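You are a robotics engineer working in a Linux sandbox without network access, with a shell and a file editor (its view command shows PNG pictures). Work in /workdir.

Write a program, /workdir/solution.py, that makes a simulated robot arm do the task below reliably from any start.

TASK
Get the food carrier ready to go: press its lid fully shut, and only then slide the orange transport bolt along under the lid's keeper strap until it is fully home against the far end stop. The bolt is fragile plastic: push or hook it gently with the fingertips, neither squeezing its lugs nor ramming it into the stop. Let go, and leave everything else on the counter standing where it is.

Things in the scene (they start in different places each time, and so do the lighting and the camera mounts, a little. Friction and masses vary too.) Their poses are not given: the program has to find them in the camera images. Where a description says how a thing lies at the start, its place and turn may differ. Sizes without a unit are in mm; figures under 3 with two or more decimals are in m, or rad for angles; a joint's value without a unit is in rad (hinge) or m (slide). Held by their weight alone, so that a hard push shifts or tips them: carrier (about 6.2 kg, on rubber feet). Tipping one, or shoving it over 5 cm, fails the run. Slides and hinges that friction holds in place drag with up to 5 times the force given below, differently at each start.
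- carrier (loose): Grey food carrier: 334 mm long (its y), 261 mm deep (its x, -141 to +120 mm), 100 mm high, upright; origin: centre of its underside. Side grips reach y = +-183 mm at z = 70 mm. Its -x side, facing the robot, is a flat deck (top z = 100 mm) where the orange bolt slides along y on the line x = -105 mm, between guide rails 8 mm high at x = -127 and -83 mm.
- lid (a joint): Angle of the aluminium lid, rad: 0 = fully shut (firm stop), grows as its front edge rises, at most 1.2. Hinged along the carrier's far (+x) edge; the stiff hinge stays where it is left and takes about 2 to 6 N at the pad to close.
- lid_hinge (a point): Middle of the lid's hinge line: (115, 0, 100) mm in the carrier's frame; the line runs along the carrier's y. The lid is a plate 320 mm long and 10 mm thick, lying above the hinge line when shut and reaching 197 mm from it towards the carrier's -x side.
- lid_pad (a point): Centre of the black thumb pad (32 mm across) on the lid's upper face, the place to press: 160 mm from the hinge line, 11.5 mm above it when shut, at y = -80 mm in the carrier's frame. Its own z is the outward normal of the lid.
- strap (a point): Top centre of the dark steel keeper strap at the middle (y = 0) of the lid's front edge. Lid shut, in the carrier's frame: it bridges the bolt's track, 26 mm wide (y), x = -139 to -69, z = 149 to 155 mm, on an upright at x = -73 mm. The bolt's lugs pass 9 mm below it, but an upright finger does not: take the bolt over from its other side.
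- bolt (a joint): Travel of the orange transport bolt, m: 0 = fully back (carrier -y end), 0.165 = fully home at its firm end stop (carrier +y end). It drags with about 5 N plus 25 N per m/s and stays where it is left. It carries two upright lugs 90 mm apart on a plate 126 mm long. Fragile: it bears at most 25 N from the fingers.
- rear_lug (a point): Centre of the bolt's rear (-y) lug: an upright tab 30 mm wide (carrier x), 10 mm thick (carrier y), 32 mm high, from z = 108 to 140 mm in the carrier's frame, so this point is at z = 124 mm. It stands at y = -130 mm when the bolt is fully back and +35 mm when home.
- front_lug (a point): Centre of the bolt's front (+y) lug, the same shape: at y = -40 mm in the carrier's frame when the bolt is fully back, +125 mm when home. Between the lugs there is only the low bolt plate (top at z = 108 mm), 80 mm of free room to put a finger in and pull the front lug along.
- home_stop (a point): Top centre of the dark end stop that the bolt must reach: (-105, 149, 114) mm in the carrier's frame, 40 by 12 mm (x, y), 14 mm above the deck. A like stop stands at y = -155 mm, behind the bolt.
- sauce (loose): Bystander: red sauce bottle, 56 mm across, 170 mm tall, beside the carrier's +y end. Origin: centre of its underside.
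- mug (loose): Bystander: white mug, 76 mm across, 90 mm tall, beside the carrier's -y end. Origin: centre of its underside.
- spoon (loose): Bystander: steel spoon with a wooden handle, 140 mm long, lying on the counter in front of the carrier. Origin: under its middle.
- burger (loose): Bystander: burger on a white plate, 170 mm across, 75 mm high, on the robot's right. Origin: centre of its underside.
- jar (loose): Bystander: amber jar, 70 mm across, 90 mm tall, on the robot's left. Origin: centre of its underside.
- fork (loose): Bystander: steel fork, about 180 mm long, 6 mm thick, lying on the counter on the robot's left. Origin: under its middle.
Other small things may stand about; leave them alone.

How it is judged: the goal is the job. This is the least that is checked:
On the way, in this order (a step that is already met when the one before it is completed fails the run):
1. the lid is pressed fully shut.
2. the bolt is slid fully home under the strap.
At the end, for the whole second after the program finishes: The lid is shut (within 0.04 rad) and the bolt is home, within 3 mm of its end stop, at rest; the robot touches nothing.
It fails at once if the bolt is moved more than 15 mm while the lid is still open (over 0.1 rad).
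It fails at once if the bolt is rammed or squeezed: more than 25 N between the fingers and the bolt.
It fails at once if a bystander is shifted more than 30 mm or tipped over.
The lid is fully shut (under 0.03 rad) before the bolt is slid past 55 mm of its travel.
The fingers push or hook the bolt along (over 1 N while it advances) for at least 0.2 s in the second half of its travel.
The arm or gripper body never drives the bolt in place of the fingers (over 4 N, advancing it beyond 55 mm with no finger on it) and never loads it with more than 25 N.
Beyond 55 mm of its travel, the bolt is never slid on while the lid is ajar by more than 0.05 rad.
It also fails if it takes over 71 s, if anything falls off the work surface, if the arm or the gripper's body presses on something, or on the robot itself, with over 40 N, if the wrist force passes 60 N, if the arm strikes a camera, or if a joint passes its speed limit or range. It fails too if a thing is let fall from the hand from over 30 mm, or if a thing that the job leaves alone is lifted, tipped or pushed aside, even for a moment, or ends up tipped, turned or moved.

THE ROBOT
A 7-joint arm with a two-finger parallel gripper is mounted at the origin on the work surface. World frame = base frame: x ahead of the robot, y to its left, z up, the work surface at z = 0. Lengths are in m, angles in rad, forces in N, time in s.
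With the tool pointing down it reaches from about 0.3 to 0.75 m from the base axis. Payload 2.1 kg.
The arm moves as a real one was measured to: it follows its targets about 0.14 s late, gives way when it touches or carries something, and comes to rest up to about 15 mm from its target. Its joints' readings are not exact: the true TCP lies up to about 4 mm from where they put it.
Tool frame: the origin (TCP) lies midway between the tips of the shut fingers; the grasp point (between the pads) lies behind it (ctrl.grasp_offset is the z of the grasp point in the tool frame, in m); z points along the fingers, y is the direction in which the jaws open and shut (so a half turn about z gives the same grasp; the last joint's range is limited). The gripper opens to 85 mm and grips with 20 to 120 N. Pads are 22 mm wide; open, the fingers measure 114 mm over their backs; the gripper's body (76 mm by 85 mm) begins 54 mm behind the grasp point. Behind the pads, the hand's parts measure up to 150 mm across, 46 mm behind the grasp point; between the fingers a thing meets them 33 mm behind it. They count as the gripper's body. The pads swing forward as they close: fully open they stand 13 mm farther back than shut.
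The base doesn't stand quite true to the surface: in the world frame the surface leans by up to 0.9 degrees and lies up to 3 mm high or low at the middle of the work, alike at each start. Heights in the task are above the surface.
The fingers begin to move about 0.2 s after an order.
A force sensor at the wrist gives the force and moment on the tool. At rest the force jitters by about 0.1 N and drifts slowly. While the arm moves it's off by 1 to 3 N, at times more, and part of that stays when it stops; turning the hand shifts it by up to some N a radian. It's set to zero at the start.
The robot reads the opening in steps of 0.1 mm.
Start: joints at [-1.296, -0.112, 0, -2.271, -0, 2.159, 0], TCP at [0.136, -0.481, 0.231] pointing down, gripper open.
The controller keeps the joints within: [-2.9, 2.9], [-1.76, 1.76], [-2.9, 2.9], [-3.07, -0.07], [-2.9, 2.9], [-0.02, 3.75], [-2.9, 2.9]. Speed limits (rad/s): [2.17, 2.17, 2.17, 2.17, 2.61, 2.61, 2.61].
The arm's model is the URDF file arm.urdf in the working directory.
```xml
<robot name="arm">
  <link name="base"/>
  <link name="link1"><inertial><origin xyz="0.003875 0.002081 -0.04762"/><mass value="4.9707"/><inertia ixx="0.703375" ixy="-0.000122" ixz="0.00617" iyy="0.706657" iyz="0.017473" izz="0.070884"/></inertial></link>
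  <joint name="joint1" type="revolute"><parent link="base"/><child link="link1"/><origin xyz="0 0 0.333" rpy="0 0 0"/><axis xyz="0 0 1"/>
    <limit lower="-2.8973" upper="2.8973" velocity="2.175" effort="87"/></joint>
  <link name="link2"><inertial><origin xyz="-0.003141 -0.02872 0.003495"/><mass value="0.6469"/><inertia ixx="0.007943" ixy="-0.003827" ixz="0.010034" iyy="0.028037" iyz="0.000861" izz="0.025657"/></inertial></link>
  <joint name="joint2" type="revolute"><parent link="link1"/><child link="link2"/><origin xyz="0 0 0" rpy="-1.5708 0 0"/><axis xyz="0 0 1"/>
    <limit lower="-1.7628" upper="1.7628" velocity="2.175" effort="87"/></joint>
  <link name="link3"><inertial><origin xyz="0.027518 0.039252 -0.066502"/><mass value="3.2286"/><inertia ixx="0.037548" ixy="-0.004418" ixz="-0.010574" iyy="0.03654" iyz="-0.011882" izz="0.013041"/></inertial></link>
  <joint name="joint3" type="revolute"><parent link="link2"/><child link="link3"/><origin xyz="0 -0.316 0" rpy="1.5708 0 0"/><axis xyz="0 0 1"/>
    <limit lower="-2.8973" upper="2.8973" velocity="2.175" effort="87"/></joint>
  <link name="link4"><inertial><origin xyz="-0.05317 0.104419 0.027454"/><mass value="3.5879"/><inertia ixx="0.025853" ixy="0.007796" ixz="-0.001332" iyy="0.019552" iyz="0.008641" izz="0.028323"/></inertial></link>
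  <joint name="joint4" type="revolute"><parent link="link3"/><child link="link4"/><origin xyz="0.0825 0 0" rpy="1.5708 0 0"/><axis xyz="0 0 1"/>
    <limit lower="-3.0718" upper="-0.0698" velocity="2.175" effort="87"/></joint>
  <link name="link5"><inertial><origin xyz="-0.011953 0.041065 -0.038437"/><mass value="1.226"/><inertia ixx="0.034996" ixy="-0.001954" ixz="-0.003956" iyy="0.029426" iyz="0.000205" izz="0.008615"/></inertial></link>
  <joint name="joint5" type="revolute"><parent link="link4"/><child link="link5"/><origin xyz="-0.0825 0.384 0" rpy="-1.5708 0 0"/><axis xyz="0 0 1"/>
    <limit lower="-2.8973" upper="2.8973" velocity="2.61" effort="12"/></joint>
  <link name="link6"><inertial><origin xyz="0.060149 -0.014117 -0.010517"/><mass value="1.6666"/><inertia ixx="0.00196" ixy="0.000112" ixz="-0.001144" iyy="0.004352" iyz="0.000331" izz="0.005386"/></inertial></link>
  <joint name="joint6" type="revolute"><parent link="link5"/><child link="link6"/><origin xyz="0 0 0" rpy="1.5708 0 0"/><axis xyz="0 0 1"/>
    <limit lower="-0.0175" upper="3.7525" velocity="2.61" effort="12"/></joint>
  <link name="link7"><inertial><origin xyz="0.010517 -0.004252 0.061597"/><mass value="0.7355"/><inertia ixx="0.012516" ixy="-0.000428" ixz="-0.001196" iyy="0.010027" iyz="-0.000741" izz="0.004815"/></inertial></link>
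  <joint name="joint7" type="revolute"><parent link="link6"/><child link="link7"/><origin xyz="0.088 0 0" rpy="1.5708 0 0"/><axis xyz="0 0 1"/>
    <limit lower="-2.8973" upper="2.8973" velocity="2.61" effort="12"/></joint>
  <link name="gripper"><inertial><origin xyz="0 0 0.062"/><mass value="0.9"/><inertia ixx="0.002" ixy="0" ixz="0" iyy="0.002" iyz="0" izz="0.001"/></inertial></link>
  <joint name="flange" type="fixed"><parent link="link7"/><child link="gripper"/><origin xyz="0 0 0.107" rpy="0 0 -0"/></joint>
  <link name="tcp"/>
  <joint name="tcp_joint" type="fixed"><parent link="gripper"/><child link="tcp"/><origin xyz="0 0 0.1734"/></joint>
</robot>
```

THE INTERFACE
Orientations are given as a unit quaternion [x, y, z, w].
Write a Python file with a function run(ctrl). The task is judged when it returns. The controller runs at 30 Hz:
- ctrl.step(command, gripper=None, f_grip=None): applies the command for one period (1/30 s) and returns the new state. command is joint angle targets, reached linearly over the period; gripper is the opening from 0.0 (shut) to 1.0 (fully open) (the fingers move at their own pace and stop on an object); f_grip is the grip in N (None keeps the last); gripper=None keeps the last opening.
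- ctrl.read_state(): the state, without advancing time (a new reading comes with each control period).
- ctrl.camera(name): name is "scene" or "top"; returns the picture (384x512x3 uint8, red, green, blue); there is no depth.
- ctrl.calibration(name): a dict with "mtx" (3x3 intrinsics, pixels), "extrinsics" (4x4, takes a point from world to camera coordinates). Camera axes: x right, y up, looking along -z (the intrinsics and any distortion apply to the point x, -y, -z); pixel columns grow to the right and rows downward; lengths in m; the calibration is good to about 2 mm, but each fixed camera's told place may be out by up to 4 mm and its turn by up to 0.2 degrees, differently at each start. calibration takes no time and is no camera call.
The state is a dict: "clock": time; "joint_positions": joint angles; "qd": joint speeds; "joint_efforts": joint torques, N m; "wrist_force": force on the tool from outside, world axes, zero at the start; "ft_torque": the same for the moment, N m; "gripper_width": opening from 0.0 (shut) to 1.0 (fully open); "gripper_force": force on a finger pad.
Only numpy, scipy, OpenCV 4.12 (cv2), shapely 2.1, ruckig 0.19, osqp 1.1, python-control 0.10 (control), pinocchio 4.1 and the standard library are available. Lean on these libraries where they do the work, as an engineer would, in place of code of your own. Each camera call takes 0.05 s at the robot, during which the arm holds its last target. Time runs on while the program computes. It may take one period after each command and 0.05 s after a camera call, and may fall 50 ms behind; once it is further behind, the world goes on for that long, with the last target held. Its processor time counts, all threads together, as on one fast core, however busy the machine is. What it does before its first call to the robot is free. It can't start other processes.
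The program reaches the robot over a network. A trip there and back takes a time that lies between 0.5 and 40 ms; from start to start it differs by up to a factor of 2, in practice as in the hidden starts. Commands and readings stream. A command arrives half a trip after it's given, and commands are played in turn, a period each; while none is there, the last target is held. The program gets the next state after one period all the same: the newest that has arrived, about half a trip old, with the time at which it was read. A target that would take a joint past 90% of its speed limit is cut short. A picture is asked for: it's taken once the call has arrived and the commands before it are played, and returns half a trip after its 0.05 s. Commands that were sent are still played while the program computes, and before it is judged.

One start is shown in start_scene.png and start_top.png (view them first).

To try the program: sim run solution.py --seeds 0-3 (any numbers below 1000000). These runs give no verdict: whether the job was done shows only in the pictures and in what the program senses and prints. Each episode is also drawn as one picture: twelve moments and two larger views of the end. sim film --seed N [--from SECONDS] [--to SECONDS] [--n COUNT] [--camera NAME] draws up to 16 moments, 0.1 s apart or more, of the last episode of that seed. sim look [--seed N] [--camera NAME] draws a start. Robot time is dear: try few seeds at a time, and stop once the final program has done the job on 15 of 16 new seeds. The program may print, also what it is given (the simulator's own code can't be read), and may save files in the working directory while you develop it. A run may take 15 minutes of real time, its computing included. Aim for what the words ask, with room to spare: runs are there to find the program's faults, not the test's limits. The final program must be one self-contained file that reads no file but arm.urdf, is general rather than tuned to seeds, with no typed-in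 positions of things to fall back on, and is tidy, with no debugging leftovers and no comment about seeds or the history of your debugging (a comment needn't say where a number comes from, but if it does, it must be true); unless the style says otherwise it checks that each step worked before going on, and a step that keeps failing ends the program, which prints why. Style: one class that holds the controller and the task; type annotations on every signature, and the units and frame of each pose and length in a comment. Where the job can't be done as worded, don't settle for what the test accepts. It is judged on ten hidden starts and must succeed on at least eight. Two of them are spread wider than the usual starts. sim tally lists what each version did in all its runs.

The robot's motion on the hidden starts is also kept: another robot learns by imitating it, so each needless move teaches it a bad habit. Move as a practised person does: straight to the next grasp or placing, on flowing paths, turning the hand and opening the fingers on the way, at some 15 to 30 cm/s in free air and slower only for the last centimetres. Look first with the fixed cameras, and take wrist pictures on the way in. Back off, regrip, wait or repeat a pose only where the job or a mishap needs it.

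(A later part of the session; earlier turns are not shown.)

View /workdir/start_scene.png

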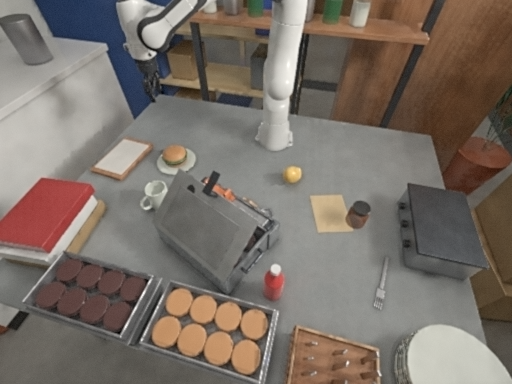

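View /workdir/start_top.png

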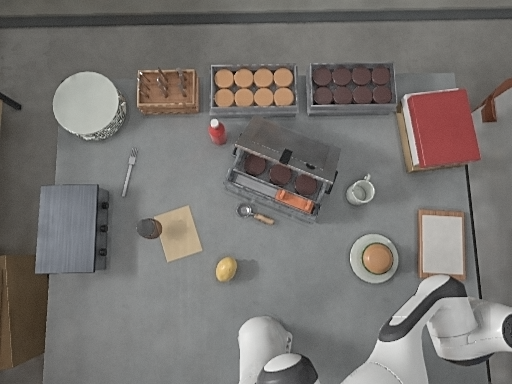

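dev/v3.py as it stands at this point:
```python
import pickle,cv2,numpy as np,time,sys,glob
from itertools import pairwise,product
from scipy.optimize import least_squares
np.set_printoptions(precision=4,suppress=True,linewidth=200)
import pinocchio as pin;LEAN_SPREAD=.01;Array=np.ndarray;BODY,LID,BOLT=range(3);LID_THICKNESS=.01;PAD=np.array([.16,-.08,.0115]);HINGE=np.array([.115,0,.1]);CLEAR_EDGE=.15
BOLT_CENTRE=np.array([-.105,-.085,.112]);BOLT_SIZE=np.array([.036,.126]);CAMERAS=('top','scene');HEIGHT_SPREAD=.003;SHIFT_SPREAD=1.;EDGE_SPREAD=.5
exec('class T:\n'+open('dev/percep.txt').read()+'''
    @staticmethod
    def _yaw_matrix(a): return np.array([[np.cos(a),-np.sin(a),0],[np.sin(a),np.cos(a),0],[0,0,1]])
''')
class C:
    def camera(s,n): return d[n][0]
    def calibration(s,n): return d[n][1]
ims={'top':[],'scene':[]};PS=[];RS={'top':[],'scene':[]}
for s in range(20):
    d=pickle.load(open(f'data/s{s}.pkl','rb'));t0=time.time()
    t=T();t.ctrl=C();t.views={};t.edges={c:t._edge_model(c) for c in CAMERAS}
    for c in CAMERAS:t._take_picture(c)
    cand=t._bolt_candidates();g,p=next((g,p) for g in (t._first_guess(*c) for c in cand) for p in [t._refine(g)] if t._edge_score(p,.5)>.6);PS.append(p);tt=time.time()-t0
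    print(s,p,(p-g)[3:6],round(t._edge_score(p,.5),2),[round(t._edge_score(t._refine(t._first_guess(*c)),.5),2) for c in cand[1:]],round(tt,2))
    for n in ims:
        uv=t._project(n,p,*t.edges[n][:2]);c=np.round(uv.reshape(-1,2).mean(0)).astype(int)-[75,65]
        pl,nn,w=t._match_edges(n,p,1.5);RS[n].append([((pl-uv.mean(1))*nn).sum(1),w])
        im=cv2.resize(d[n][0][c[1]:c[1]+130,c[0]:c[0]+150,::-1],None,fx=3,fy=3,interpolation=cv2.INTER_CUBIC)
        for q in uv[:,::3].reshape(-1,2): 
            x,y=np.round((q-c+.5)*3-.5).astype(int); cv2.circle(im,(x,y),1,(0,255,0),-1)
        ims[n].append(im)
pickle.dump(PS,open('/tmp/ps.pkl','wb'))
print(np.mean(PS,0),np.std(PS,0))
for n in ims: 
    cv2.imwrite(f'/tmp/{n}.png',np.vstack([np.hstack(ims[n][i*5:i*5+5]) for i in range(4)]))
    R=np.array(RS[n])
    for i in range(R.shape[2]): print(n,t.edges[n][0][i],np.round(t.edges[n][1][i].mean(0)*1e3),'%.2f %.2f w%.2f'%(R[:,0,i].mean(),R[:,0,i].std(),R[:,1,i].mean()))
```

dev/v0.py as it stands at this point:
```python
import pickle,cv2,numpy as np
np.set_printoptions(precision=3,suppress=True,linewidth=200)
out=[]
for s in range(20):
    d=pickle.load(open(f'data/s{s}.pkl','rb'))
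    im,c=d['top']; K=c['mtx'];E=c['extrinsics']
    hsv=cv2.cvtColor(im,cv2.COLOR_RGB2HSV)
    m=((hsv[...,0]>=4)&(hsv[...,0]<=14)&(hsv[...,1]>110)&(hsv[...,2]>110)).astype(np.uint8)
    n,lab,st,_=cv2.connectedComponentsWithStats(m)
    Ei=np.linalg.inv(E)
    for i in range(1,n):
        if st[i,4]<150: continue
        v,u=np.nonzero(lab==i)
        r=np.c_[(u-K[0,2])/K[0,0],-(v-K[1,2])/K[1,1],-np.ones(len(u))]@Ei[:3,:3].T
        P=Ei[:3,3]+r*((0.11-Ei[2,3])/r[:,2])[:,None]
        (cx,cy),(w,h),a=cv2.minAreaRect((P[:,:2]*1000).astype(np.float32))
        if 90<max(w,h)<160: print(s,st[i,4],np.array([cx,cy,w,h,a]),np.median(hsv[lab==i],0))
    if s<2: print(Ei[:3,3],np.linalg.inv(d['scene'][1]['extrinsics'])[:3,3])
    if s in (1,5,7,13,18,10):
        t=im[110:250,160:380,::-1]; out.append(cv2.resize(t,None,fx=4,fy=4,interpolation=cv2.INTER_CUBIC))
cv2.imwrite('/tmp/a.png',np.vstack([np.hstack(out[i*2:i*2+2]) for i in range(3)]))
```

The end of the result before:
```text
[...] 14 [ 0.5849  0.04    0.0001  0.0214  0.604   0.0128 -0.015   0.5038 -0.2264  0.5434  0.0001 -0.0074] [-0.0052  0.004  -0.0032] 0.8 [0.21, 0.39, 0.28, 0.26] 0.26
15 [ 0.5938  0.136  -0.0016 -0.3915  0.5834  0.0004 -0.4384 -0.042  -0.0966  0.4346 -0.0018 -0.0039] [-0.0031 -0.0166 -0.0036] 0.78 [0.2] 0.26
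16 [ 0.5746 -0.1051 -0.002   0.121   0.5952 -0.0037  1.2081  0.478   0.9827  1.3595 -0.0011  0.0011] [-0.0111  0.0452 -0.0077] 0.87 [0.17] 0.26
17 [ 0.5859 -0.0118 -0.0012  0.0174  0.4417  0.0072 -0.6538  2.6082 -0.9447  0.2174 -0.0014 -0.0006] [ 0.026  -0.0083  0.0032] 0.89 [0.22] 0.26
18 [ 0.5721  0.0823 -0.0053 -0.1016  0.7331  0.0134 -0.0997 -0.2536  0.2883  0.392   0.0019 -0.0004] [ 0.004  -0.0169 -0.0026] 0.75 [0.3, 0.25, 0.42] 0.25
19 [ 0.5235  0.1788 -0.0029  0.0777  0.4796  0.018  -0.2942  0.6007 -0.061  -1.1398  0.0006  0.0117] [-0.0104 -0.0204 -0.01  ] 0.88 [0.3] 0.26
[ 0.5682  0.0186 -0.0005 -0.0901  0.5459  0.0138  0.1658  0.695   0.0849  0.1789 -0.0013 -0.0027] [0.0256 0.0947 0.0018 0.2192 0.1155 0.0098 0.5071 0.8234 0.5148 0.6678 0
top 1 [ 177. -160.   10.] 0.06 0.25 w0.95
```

```bash
cd /workdir; python - <<'E'
p=open('dev/percep.txt').read()
p=p.replace("self._attitude(fit[3], fit[10:])","self._yaw_matrix(fit[3])").replace("self._attitude(yaw + turn, np.zeros(2))","self._yaw_matrix(yaw + turn)").replace("np.zeros(6)]","np.zeros(4)]")
p=p.replace("trial[6:10] / SHIFT_SPREAD, trial[10:] / LEAN_SPREAD]","trial[6:] / SHIFT_SPREAD]")
p=p.replace('''_attitude(yaw: float, lean: Array) -> Array:
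        """Rotation from carrier to world axes, for a yaw and a lean about world x and y (rad)."""
        return pin.exp3(np.r_[lean, 0.0]) @ pin''','''_yaw_matrix(yaw: float) -> Array:
        """Rotation by yaw (rad) about the vertical."""
        return pin''')
open('dev/percep.txt','w').write(p)
head='''
from collections import deque
from itertools import pairwise, product
import cv2, numpy as np, pinocchio as pin
from scipy.optimize import least_squares
Array=np.ndarray;BODY,LID,BOLT=range(3);LID_THICKNESS=.01;PAD=np.array([.16,-.08,.0115]);HINGE=np.array([.115,0,.1]);CLEAR_EDGE=.15
BOLT_CENTRE=np.array([-.105,-.085,.112]);BOLT_SIZE=np.array([.036,.126]);CAMERAS=('top','scene');HEIGHT_SPREAD=.003;SHIFT_SPREAD=1.;EDGE_SPREAD=.5
DT=1/30
class T:
'''
tail='''
    def __init__(s,ctrl):
        s.ctrl=ctrl;s.views={};s.edges={c:s._edge_model(c) for c in CAMERAS}
        s.m=pin.buildModelFromUrdf('arm.urdf');s.d=s.m.createData();s.f=s.m.getFrameId('tcp');s.log=[]
        s.st=ctrl.read_state();s.q=np.array(s.st['joint_positions']);s.trim=np.zeros(3);s.hist=deque(maxlen=6)
    def fk(s,q):
        pin.framesForwardKinematics(s.m,s.d,q);return s.d.oMf[s.f].copy()
    def tip(s): return (s.fk(np.array(s.st['joint_positions'])).translation-s.o)@s.R
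    def F(s): return np.array(s.st['wrist_force'])@s.R
    def step(s,aim,h,tan,ph):
        s.hist.append(aim);s.aim=aim
        e=s.hist[0]-s.tip();e-=tan*(e@tan);s.trim+=2*DT*e
        P=s.o+s.R@(aim+s.trim);Rt=s._yaw_matrix(h)@np.diag([1.,-1,-1]);q=s.q.copy()
        for i in range(3):
            M=s.fk(q);J=pin.computeFrameJacobian(s.m,s.d,q,s.f,pin.LOCAL_WORLD_ALIGNED)
            e=np.r_[P-M.translation,pin.log3(Rt@M.rotation.T)];J[:,2]=0
            q+=J.T@np.linalg.solve(J@J.T+1e-4*np.eye(6),e)
        s.q=q;s.st=s.ctrl.step(q,0.,30.)
        s.log.append(dict(s.st,cmd=q,aim=aim,trim=s.trim.copy(),tip=s.tip(),F=s.F(),ph=ph))
    def path(s,W,V,r):
        W=np.array(W,float);P=[W[0]];S=[V[0]]
        for i in range(1,len(W)-1):
            a,b=W[i-1]-W[i],W[i+1]-W[i];la,lb=np.linalg.norm(a),np.linalg.norm(b)
            p0=W[i]+a/la*min(r[i-1],la*.499);p2=W[i]+b/lb*min(r[i-1],lb*.499)
            for t in np.linspace(0,1,40): P.append((1-t)**2*p0+2*t*(1-t)*W[i]+t*t*p2);S.append(V[i-1]+(V[i]-V[i-1])*t)
        P.append(W[-1]);S.append(V[-1]);P=np.array(P);L=np.r_[0,np.cumsum(np.linalg.norm(np.diff(P,axis=0),axis=1))]
        l=np.linspace(0,L[-1],int(L[-1]/.001)+2);P=np.c_[tuple(np.interp(l,L,P[:,k]) for k in range(3))];v=np.interp(l,L,S)
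        T_=np.gradient(P,l,axis=0);k=np.linalg.norm(np.gradient(T_,l,axis=0),axis=1);v=np.minimum(v,np.sqrt(.8/(k+1e-6)));v[-1]=.005
        for i in range(len(l)-2,-1,-1): v[i]=min(v[i],np.sqrt(v[i+1]**2+2*.6*l[1]))
        return l,P,T_,v
    def follow(s,W,V,r,ph,stop=lambda:False,h1=None):
        l,P,T_,vs=s.path([s.aim]+W,V,r);x=0;v=0;h0=s.h
        while x<l[-1] and not stop():
            v=min(v+.6*DT,np.interp(x,l,vs));x=min(x+v*DT,l[-1])
            if h1 is not None: u=min(1,x/(l[-1]-.25));s.h=h0+(h1-h0)*u*u*(3-2*u)
            t=T_[min(int(x/l[1]),len(l)-1)]
            s.step(np.array([np.interp(x,l,P[:,k]) for k in range(3)]),s.h,t/np.linalg.norm(t),ph)
        s.t=t
    def hold(s,n,ph):
        for i in range(n): s.step(s.aim,s.h,s.t,ph)
    def go(s):
        for c in CAMERAS:s._take_picture(c)
        p=next(p for c in s._bolt_candidates() for p in [s._refine(s._first_guess(*c))] if s._edge_score(p,.5)>.6)
        print(p);s.p=p;s.o=p[:3].copy();s.R=s._yaw_matrix(p[3]);a,b=p[4:6]
        s.aim=s.tip();M=s.fk(s.q).rotation;s.h=np.arctan2(M[1,0],M[0,0])
        pad=lambda a:s._on_lid(PAD,a)+[.007*min(1,a/.3),0,0]
        top=s._on_lid(np.array([.197,0,.01]),a)[2]+.05
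        pre=pad(a)+.03*np.array([np.sin(a),0,np.cos(a)])
        arc=[pad(x) for x in np.linspace(a,.1,6)]
        mid=(s.aim+pre)/2;mid[2]=top+.02
        s.follow([mid,np.r_[pre[:2],top+.02],pre]+arc+[pad(0)-[0,0,.04]],[.28,.28,.15,.08]+[.08]*5+[.02],[.2,.06,.02]+[.02]*6,1,lambda:s.tip()[2]<.125 and s.F()[2]>30,p[3]-np.pi/2)
        s.hold(10,2);z=s.tip()[2]-.111;print('z',z);s.o[2]+=z*.7
        y=-.135+b-.011;X=-.105;Z=.124
        s.follow([[-.045,-.085,.165],[X,y-.018,.165],[X,y-.018,Z],[X,-.038,Z]],[.15,.2,.08,.05],[.03,.02,.008],3,lambda:s.F()[1]<-21)
        s.hold(10,4);y=s.tip()[1]
        s.follow([[X,y-.008,Z+.005],[X,y-.008,.18],[X,.037,.18],[X,.037,Z],[X,.095,Z],[X,.14,Z]],[.1,.15,.2,.08,.05,.012],[.01,.02,.02,.008,.002],5,lambda:s.F()[1]<-18)
        s.hold(10,6);y=s.tip()[1]
        s.follow([[X,y-.012,Z+.005],[X,y-.012,.2]],[.1,.2],[.01],7)
        s.hold(10,8)
def run(ctrl):
    import pickle
    t=T(ctrl)
    try: t.go()
    finally: pickle.dump((t.log,t.p,ctrl.camera('scene'),ctrl.camera('top')),open('/workdir/data/exp_%d.pkl'%(t.p[0]*1e3),'wb'))
'''
open('dev/exp.py','w').write(head+p+tail)
E
sim run dev/exp.py --seeds 0-1; ls data pics
```

```text
seed 0: stopped at 15.71 s: the force at the wrist passed 60 N (15.71 s, 0.29 s of it while the program computed)
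  peaks (forces smoothed over 0.04 s; joint_speed as a share of its limit): {'wrist_N': 60.1, 'joint_speed': 0.3}
  printed:
    [ 5.57216542e-01 -2.52114500e-02  9.72389089e-04  5.22145841e-02
      6.79896623e-01  3.07979759e-02  2.30443352e-01  2.69438513e-01
      1.35493575e-01 -1.66572097e+00]
    z -0.003564719653158077
seed 1: stopped at 15.43 s: the force at the wrist passed 60 N (15.43 s, 0.29 s of it while the program computed)
  peaks (forces smoothed over 0.04 s; joint_speed as a share of its limit): {'wrist_N': 60.11, 'joint_speed': 0.28}
  printed:
    [ 5.92834100e-01 -3.70535220e-02  1.00639729e-03  1.47386407e-01
      4.69642325e-01  1.11503381e-02 -4.35166675e-01  8.80819667e-01
     -1.56363546e+00  6.71635817e-01]
    z -0.003368051470105396
seed 0 drawn, picture: /workdir/pics/film_24_0.png
seed 1 drawn, picture: /workdir/pics/film_24_1.png
2 run
data:
s0.pkl
s1.pkl
s10.pkl
s11.pkl
s12.pkl
s13.pkl
s14.pkl
s15.pkl
s16.pkl
s17.pkl
s18.pkl
s19.pkl
s2.pkl
s3.pkl
s4.pkl
s5.pkl
s6.pkl
s7.pkl
s8.pkl
s9.pkl

pics:
film_24_0.png
film_24_1.png
look_1.png
```

View /workdir/pics/film_24_0.png

```bash
cd /workdir; ls -la data | head -4; sim film --seed 0 --from 8 --to 15.7 --n 16
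```

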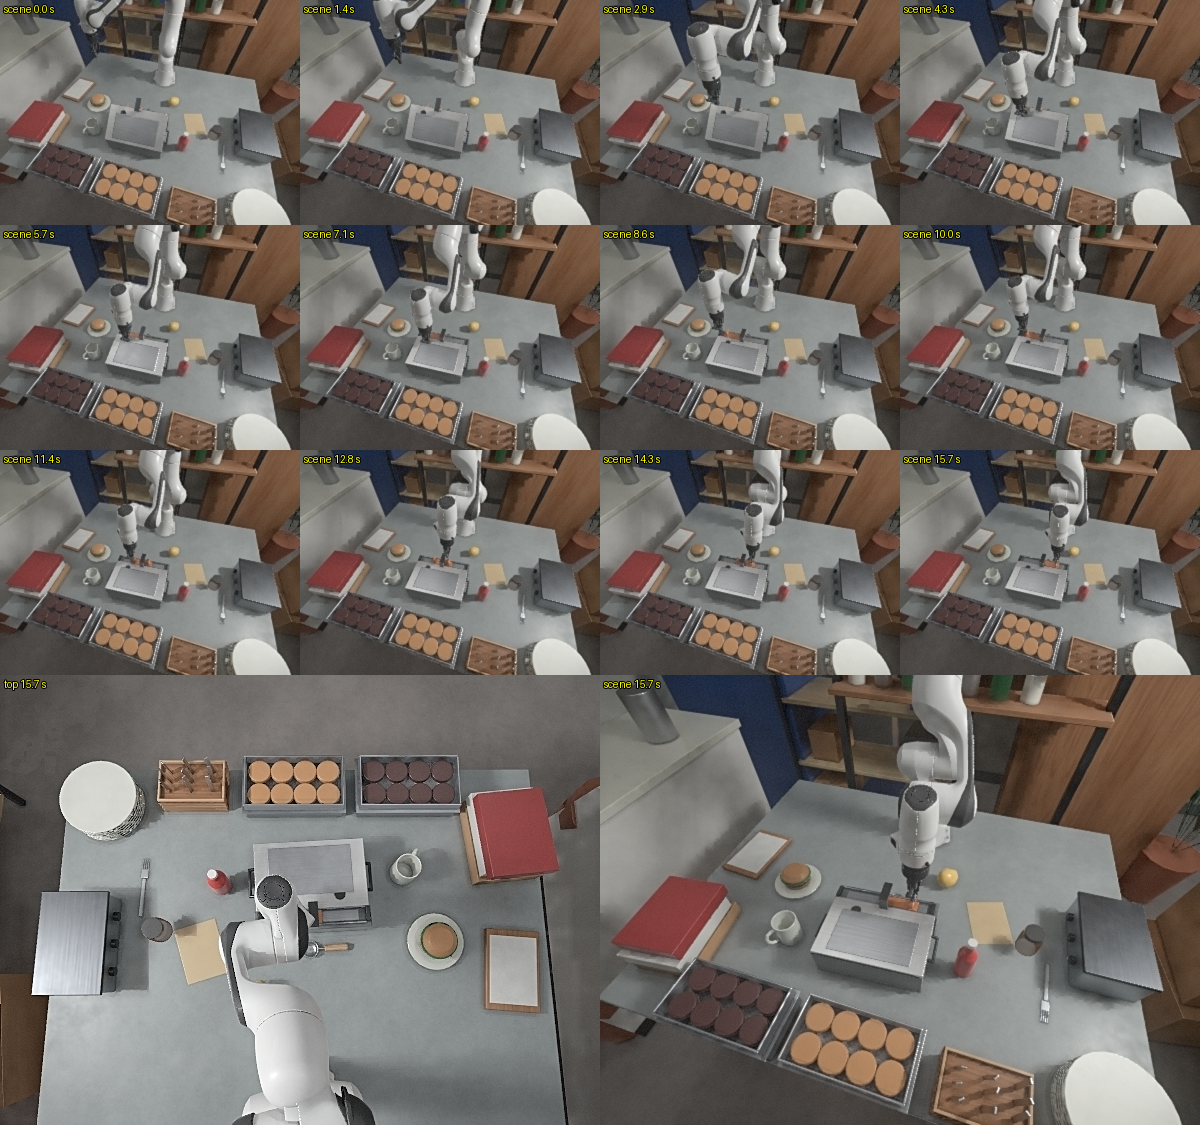

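```text
total 23128
drwxr-xr-x 2 agent agent    4096 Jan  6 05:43 .
drwxr-xr-x 5 agent agent    4096 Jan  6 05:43 ..
-rw-r--r-- 1 agent agent 1180479 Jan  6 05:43 s0.pkl
picture: /workdir/pics/part_0_0.png
```

View /workdir/pics/part_0_0.png

```bash
cd /workdir; python - <<'E'
t=open('dev/exp.py').read()
t=t.replace("(t.log,t.p,ctrl.camera('scene'),ctrl.camera('top'))","(t.log,t.p)")
t=t.replace("        s.log.append(","        if np.linalg.norm(s.F())>45: raise RuntimeError('force')\n        s.log.append(")
open('dev/exp.py','w').write(t)
E
sim run dev/exp.py --seeds 0 | tail -12; ls data | grep exp; python -c "import matplotlib"
```

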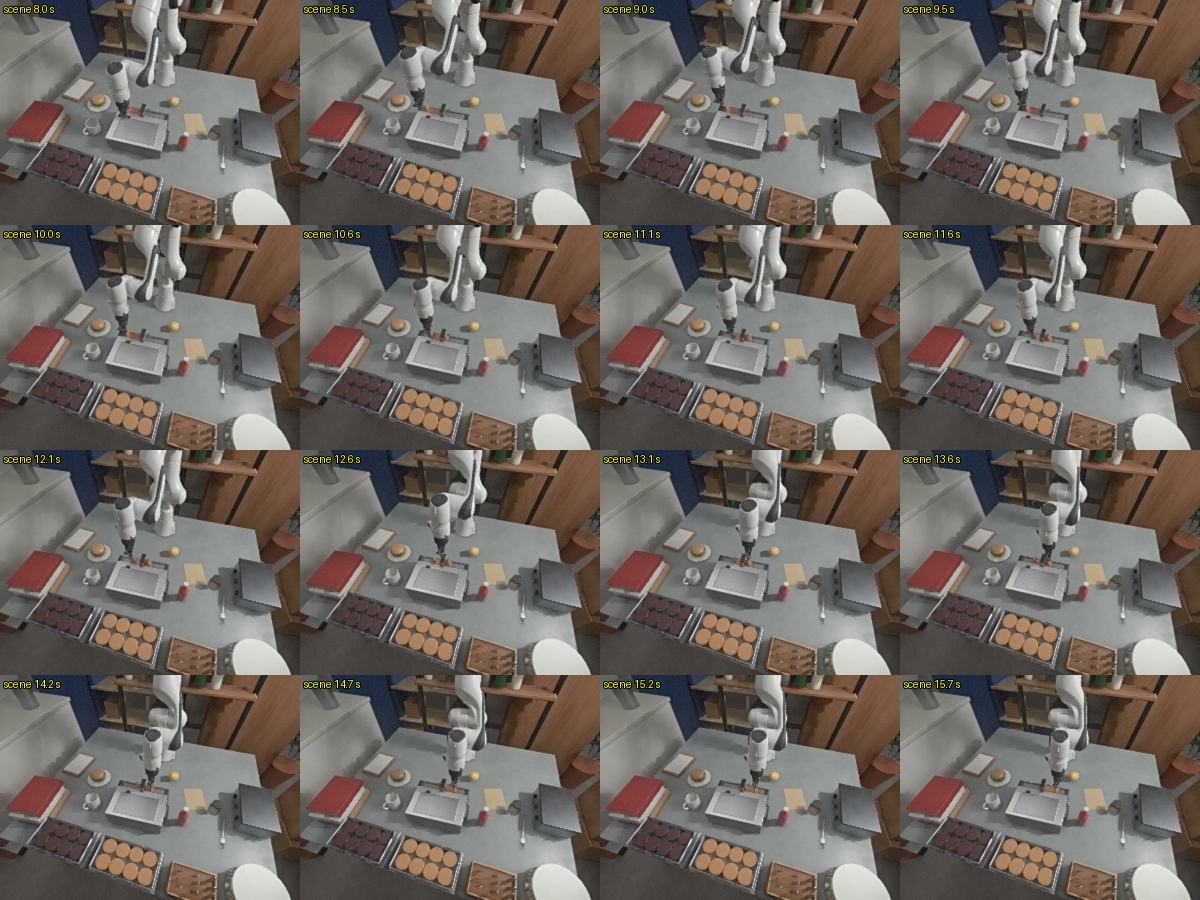

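```text
        s.step(np.array([np.interp(x,l,P[:,k]) for k in range(3)]),s.h,t/np.linalg.norm(t),ph)
        ~~~~~~^^^^^^^^^^^^^^^^^^^^^^^^^^^^^^^^^^^^^^^^^^^^^^^^^^^^^^^^^^^^^^^^^^^^^^^^^^^^^^^^
      File "/workdir/dev/exp.py", line 178, in step
        if np.linalg.norm(s.F())>45: raise RuntimeError('force')
                                     ^^^^^^^^^^^^^^^^^^^^^^^^^^^
    RuntimeError: force
    [ 5.57216542e-01 -2.52114500e-02  9.72389089e-04  5.22145841e-02
      6.79896623e-01  3.07979759e-02  2.30443352e-01  2.69438513e-01
      1.35493575e-01 -1.66572097e+00]
    z -0.003564719653158077
seed 0 drawn, picture: /workdir/pics/film_25_0.png
1 run
exp_557.pkl
```

```bash
cd /workdir; cat > dev/plot.py <<'E'
import pickle,sys,numpy as np,matplotlib; matplotlib.use('Agg'); import matplotlib.pyplot as plt
L,p=pickle.load(open(sys.argv[1],'rb'))[:2]
g=lambda k:np.array([l[k] for l in L]);t=g('clock')
f,a=plt.subplots(6,1,figsize=(18,16),sharex=True)
for k in range(3): a[k].plot(t,g('aim')[:,k]*1e3,t,g('tip')[:,k]*1e3,t,(g('aim')+g('trim'))[:,k]*1e3);a[k].set_ylim([(-130,30),(-190,150),(100,260)][k])
a[3].plot(t,g('F'));a[4].plot(t,g('trim')*1e3);a[5].plot(t,g('cmd')-g('joint_positions'));a[5].legend(list('1234567'))
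for x in a:x.grid()
plt.tight_layout();plt.savefig('/tmp/a.png',dpi=90)
E
python dev/plot.py data/exp_557.pkl
```

View /tmp/a.png

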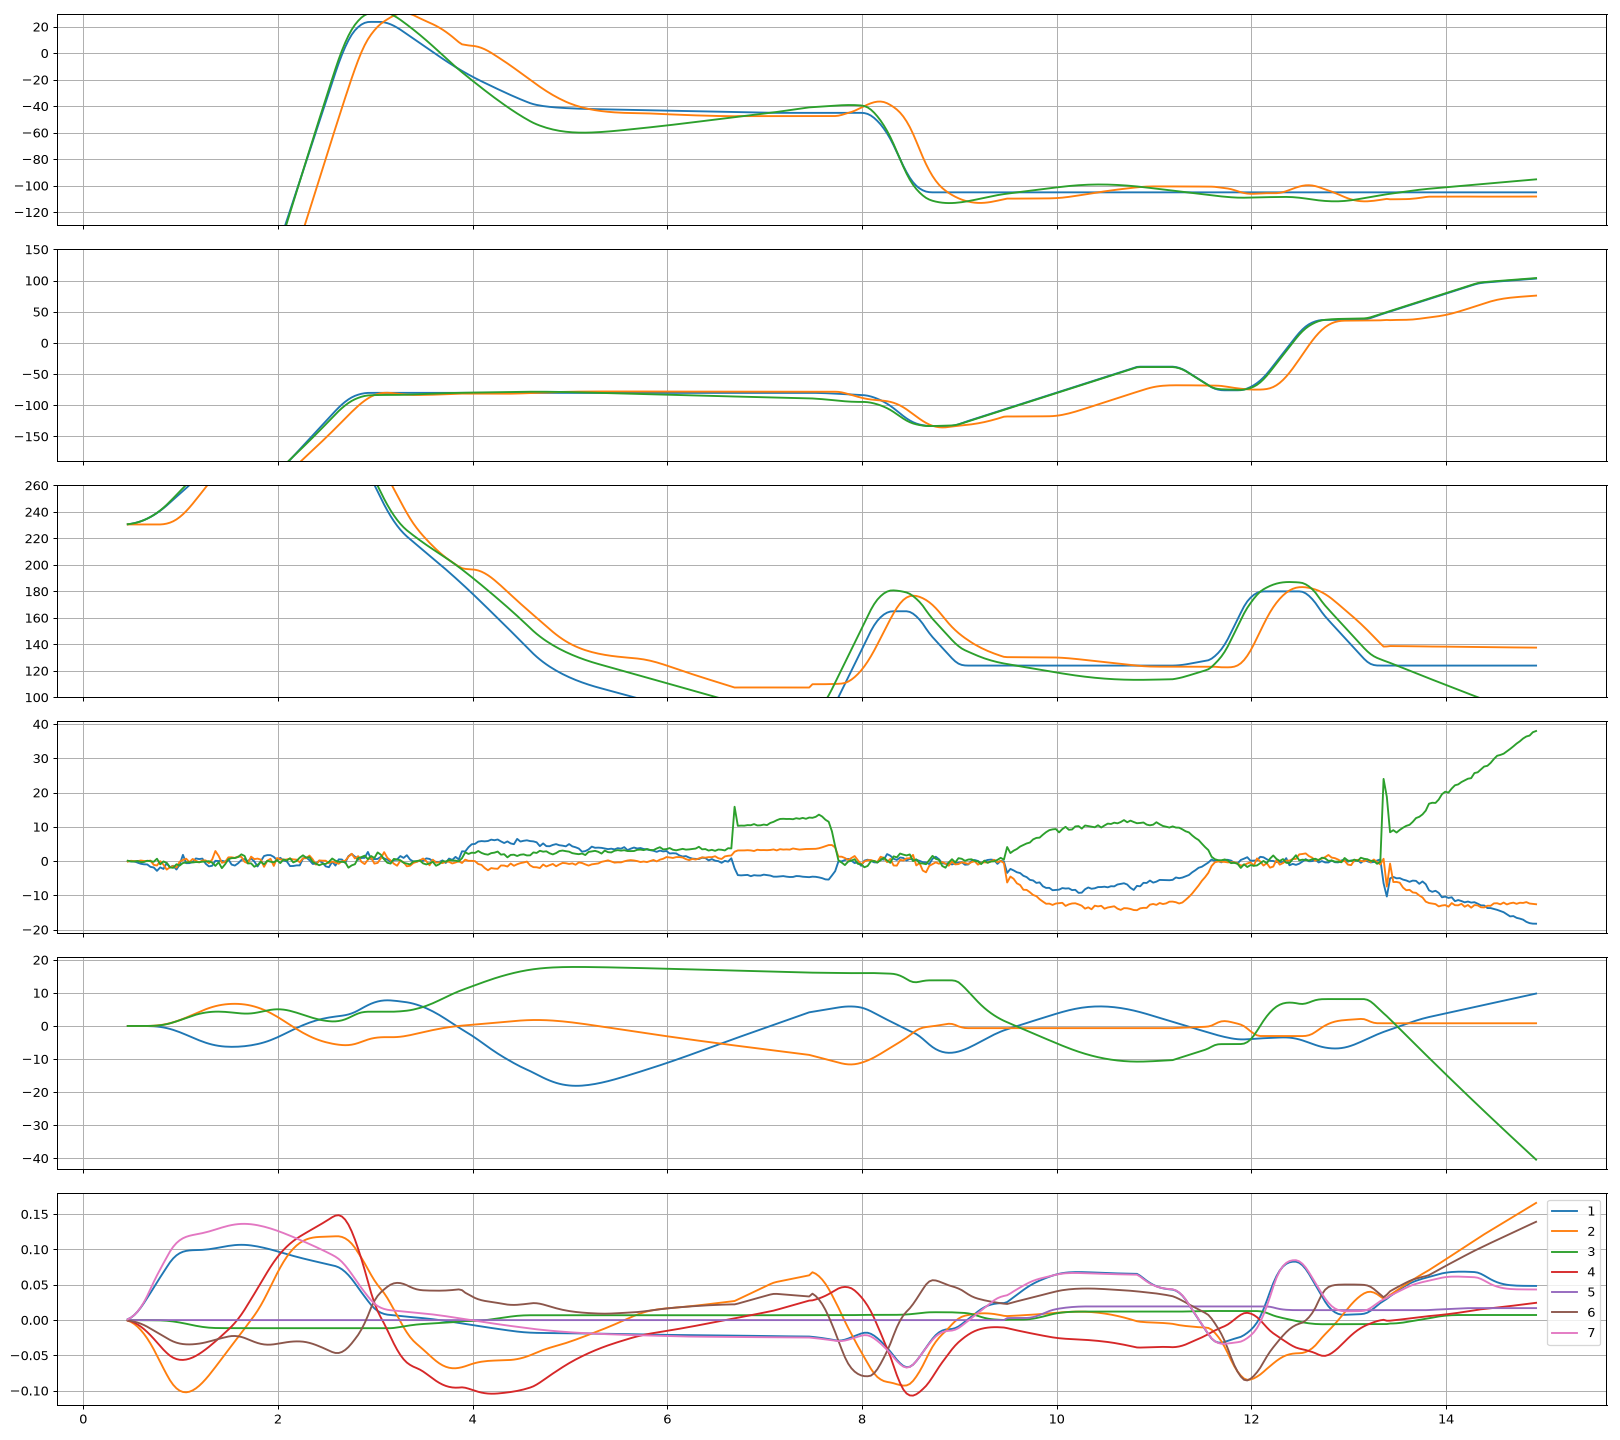

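```bash
cd /workdir; cat > dev/ident.py <<'E'
import pickle,sys,numpy as np,pinocchio as pin,matplotlib; matplotlib.use('Agg'); import matplotlib.pyplot as plt
np.set_printoptions(precision=3,suppress=True,linewidth=200)
L,p=pickle.load(open(sys.argv[1],'rb'))[:2]
g=lambda k:np.array([l[k] for l in L]);t=g('clock');q=g('joint_positions');qd=g('qd');tau=g('joint_efforts');cmd=g('cmd');F=g('wrist_force');Tq=g('ft_torque')
print(np.diff(t)[:20])
m=pin.buildModelFromUrdf('arm.urdf');d=m.createData()
G=np.array([pin.computeGeneralizedGravity(m,d,x).copy() for x in q])
u=tau-G
for fr in ('link7','gripper','tcp'):
  J=np.array([pin.computeFrameJacobian(m,d,x,m.getFrameId(fr),pin.LOCAL_WORLD_ALIGNED) for x in q])
  for lag in (0,.5,1,1.5,2,2.5,3,4):
    i=np.arange(len(t));c=np.c_[tuple(np.interp(i-lag,i,cmd[:,k]) for k in range(7))];e=c-q
    A=[]
    for v in (e,-qd):
        A+=[np.eye(7)[k]*v for k in range(7)]
        A+=[np.einsum('nij,nik,nk->nj',J[:,s],J[:,s],v) for s in (slice(0,3),slice(3,6))]
    A+=[np.eye(7)[k]+0*e for k in range(7)]
    A=np.stack(A,-1).reshape(-1,len(A));x=np.linalg.lstsq(A,u.ravel(),rcond=None)[0];r=(u.ravel()-A@x).reshape(-1,7)
    print(fr,lag,round(r.std(),3),x)
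J=np.array([pin.computeFrameJacobian(m,d,x,m.getFrameId('tcp'),pin.LOCAL_WORLD_ALIGNED) for x in q])
from scipy.signal import savgol_filter as sg
qdd=sg(qd,7,2,1,1/30,axis=0)
dyn=np.array([pin.rnea(m,d,*x).copy() for x in zip(q,qd,qdd)])
fr=tau-dyn+np.einsum('nij,ni->nj',J[:,:3],F)
f,a=plt.subplots(7,2,figsize=(18,16))
for k in range(7): a[k,0].plot(t,u[:,k],t,fr[:,k],t,qd[:,k]*5);a[k,1].plot(qd[:,k],fr[:,k],'.');a[k,0].grid();a[k,1].grid()
plt.tight_layout();plt.savefig('/tmp/a.png',dpi=90)
E
python dev/ident.py data/exp_557.pkl
```

View /tmp/a.png

```text
[0.033 0.033 0.033 0.033 0.033 0.033 0.033 0.033 0.033 0.033 0.033 0.033 0.033 0.033 0.033 0.033 0.033 0.033 0.033 0.033]
link7 0 0.389 [ 43.144  24.634  69.726  29.855  62.76   27.819  10.082 369.562  15.699   8.215   7.734  18.253   6.278  12.164   4.128   1.861  45.567   0.357   0.217  -0.037   0.101  -0.132  -0.066  -0.169
  -0.028]
link7 0.5 0.304 [ 43.015  24.073  65.821  34.496  63.444  28.628  10.16  383.171  15.547   7.455   7.36   14.786   7.137  12.48    3.877   1.605  42.712   0.774   0.219  -0.045   0.115  -0.067  -0.065  -0.17
  -0.028]
link7 1 0.233 [ 42.699  23.604  62.458  38.969  63.968  29.32   10.162 394.778  15.441   6.677   7.017  11.425   7.811  12.74    3.586   1.336  39.153   1.203   0.225  -0.048   0.131  -0.008  -0.064  -0.17
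  -0.027]
link7 1.5 0.202 [ 42.386  23.409  59.819  42.345  64.233  29.854  10.087 403.442  15.505   5.914   6.721   8.788   8.025  12.891   3.229   1.066  34.602   1.596   0.231  -0.047   0.145   0.035  -0.062  -0.17
  -0.027]
link7 2 0.22 [ 42.068  23.375  57.826  44.888  64.277  30.249   9.945 409.546  15.65    5.168   6.449   6.384   7.932  12.971   2.839   0.793  29.489   1.991   0.241  -0.042   0.16    0.066  -0.06   -0.168
  -0.026]
link7 2.5 0.27 [ 41.902  23.575  56.326  46.035  64.113  30.516   9.764 413.149  15.907   4.452   6.19    4.788   7.403  12.948   2.402   0.528  23.724   2.344   0.251  -0.035   0.173   0.08   -0.057  -0.166
  -0.026]
link7 3 0.341 [ 41.806  23.904  55.39   46.099  63.733  30.656   9.532 414.401  16.245   3.754   5.93    3.428   6.611  12.862   1.945   0.266  17.662   2.695   0.263  -0.023   0.187   0.08   -0.054  -0.163
  -0.025]
link7 4 0.478 [ 41.927  24.769  54.077  43.472  62.728  30.733   9.052 412.9    16.901   2.391   5.324   2.349   4.468  12.497   0.975  -0.234   4.927   3.314   0.287   0.007   0.211   0.047  -0.046  -0.157
  -0.024]
gripper 0 0.319 [ 40.322  30.816  60.499  15.173  36.997  23.909  10.076 371.545  14.933   7.43    7.36   15.546   3.591   2.855   2.986   1.784  47.498   0.6     0.144  -0.164   0.105  -0.178  -0.035  -0.019
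  -0.028]
gripper 0.5 0.217 [ 40.289  30.587  56.629  18.809  36.377  24.353  10.152 384.08   14.949   6.718   6.953  12.306   4.403   2.752   2.699   1.542  44.445   0.995   0.144  -0.174   0.118  -0.119  -0.024  -0.012
  -0.028]
gripper 1 0.113 [ 40.082  30.413  53.341  22.313  35.745  24.718  10.15  394.65   15.002   5.989   6.566   9.191   5.062   2.648   2.389   1.285  40.721   1.398   0.148  -0.18    0.133  -0.067  -0.014  -0.005
  -0.028]
gripper 1.5 0.044 [ 39.865  30.454  50.866  24.902  35.116  25.001  10.071 402.467  15.196   5.278   6.208   6.806   5.343   2.556   2.04    1.025  36.037   1.77    0.154  -0.181   0.145  -0.028  -0.004   0.001
  -0.027]
gripper 2 0.107 [ 39.627  30.595  49.073  26.801  34.467  25.204   9.927 407.907  15.452   4.582   5.867   4.655   5.37    2.466   1.675   0.761  30.827   2.142   0.163  -0.178   0.158  -0.001   0.005   0.007
  -0.027]
gripper 2.5 0.193 [ 39.511  30.915  47.861  27.542  33.837  25.352   9.744 411.085  15.79    3.92    5.528   3.307   5.041   2.392   1.285   0.502  24.985   2.475   0.172  -0.171   0.169   0.012   0.013   0.011
  -0.026]
gripper 3 0.283 [ 39.437  31.301  47.245  27.394  33.185  25.432   9.512 412.137  16.185   3.274   5.184   2.188   4.495   2.319   0.887   0.246  18.864   2.808   0.185  -0.16    0.18    0.011   0.02    0.016
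  -0.025]
gripper 4 0.436 [ 39.546  32.196  46.769  24.852  32.006  25.521   9.036 410.663  16.892   2.027   4.404   1.578   2.969   2.207   0.063  -0.246   5.995   3.393   0.209  -0.132   0.197  -0.017   0.034   0.023
  -0.024]
tcp 0 0.408 [ 45.198  44.517  57.669  -6.356  -3.134  16.583  11.181 333.948   4.494   7.767   7.978  13.268  -1.27  -12.094   1.153   1.617  46.09   -0.563   0.077  -0.272   0.171  -0.345   0.049   0.201
  -0.041]
tcp 0.5 0.344 [ 45.442  44.839  54.542  -4.415  -5.414  16.503  11.314 344.178   4.54    7.031   7.492  10.547  -0.599 -12.631   0.84    1.39   43.143  -0.126   0.075  -0.285   0.179  -0.298   0.072   0.219
  -0.041]
tcp 1 0.299 [ 45.467  45.137  51.905  -2.562  -7.509  16.407  11.362 352.763   4.666   6.26    6.999   7.925  -0.025 -13.085   0.528   1.145  39.64    0.332   0.079  -0.294   0.189  -0.257   0.094   0.235
  -0.04 ]
tcp 1.5 0.286 [ 45.404  45.533  49.975  -1.315  -9.277  16.339  11.322 359.119   4.948   5.49    6.495   5.91    0.313 -13.352   0.221   0.89   35.328   0.79    0.083  -0.298   0.196  -0.227   0.112   0.249
  -0.039]
tcp 2 0.304 [ 45.238  45.921  48.622  -0.527 -10.818  16.276  11.207 363.606   5.318   4.719   5.984   4.079   0.486 -13.524  -0.08    0.627  30.587   1.261   0.091  -0.297   0.205  -0.206   0.129   0.26
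  -0.038]
tcp 2.5 0.343 [ 45.125  46.387  47.812  -0.485 -12.066  16.26   11.045 366.316   5.767   3.974   5.446   2.926   0.446 -13.517  -0.373   0.363  25.302   1.719   0.1    -0.292   0.211  -0.197   0.143   0.269
  -0.037]
tcp 3 0.398 [ 44.972  46.823  47.535  -1.014 -13.107  16.256  10.828 367.388   6.278   3.24    4.892   1.958   0.273 -13.429  -0.66    0.099  19.781   2.181   0.111  -0.283   0.217  -0.197   0.156   0.275
  -0.035]
tcp 4 0.511 [ 44.843  47.679  47.878  -3.413 -14.592  16.361  10.37  366.626   7.184   1.831   3.667   1.456  -0.285 -12.913  -1.219  -0.419   8.133   3.058   0.135  -0.258   0.224  -0.217   0.176   0.283
  -0.034]
```

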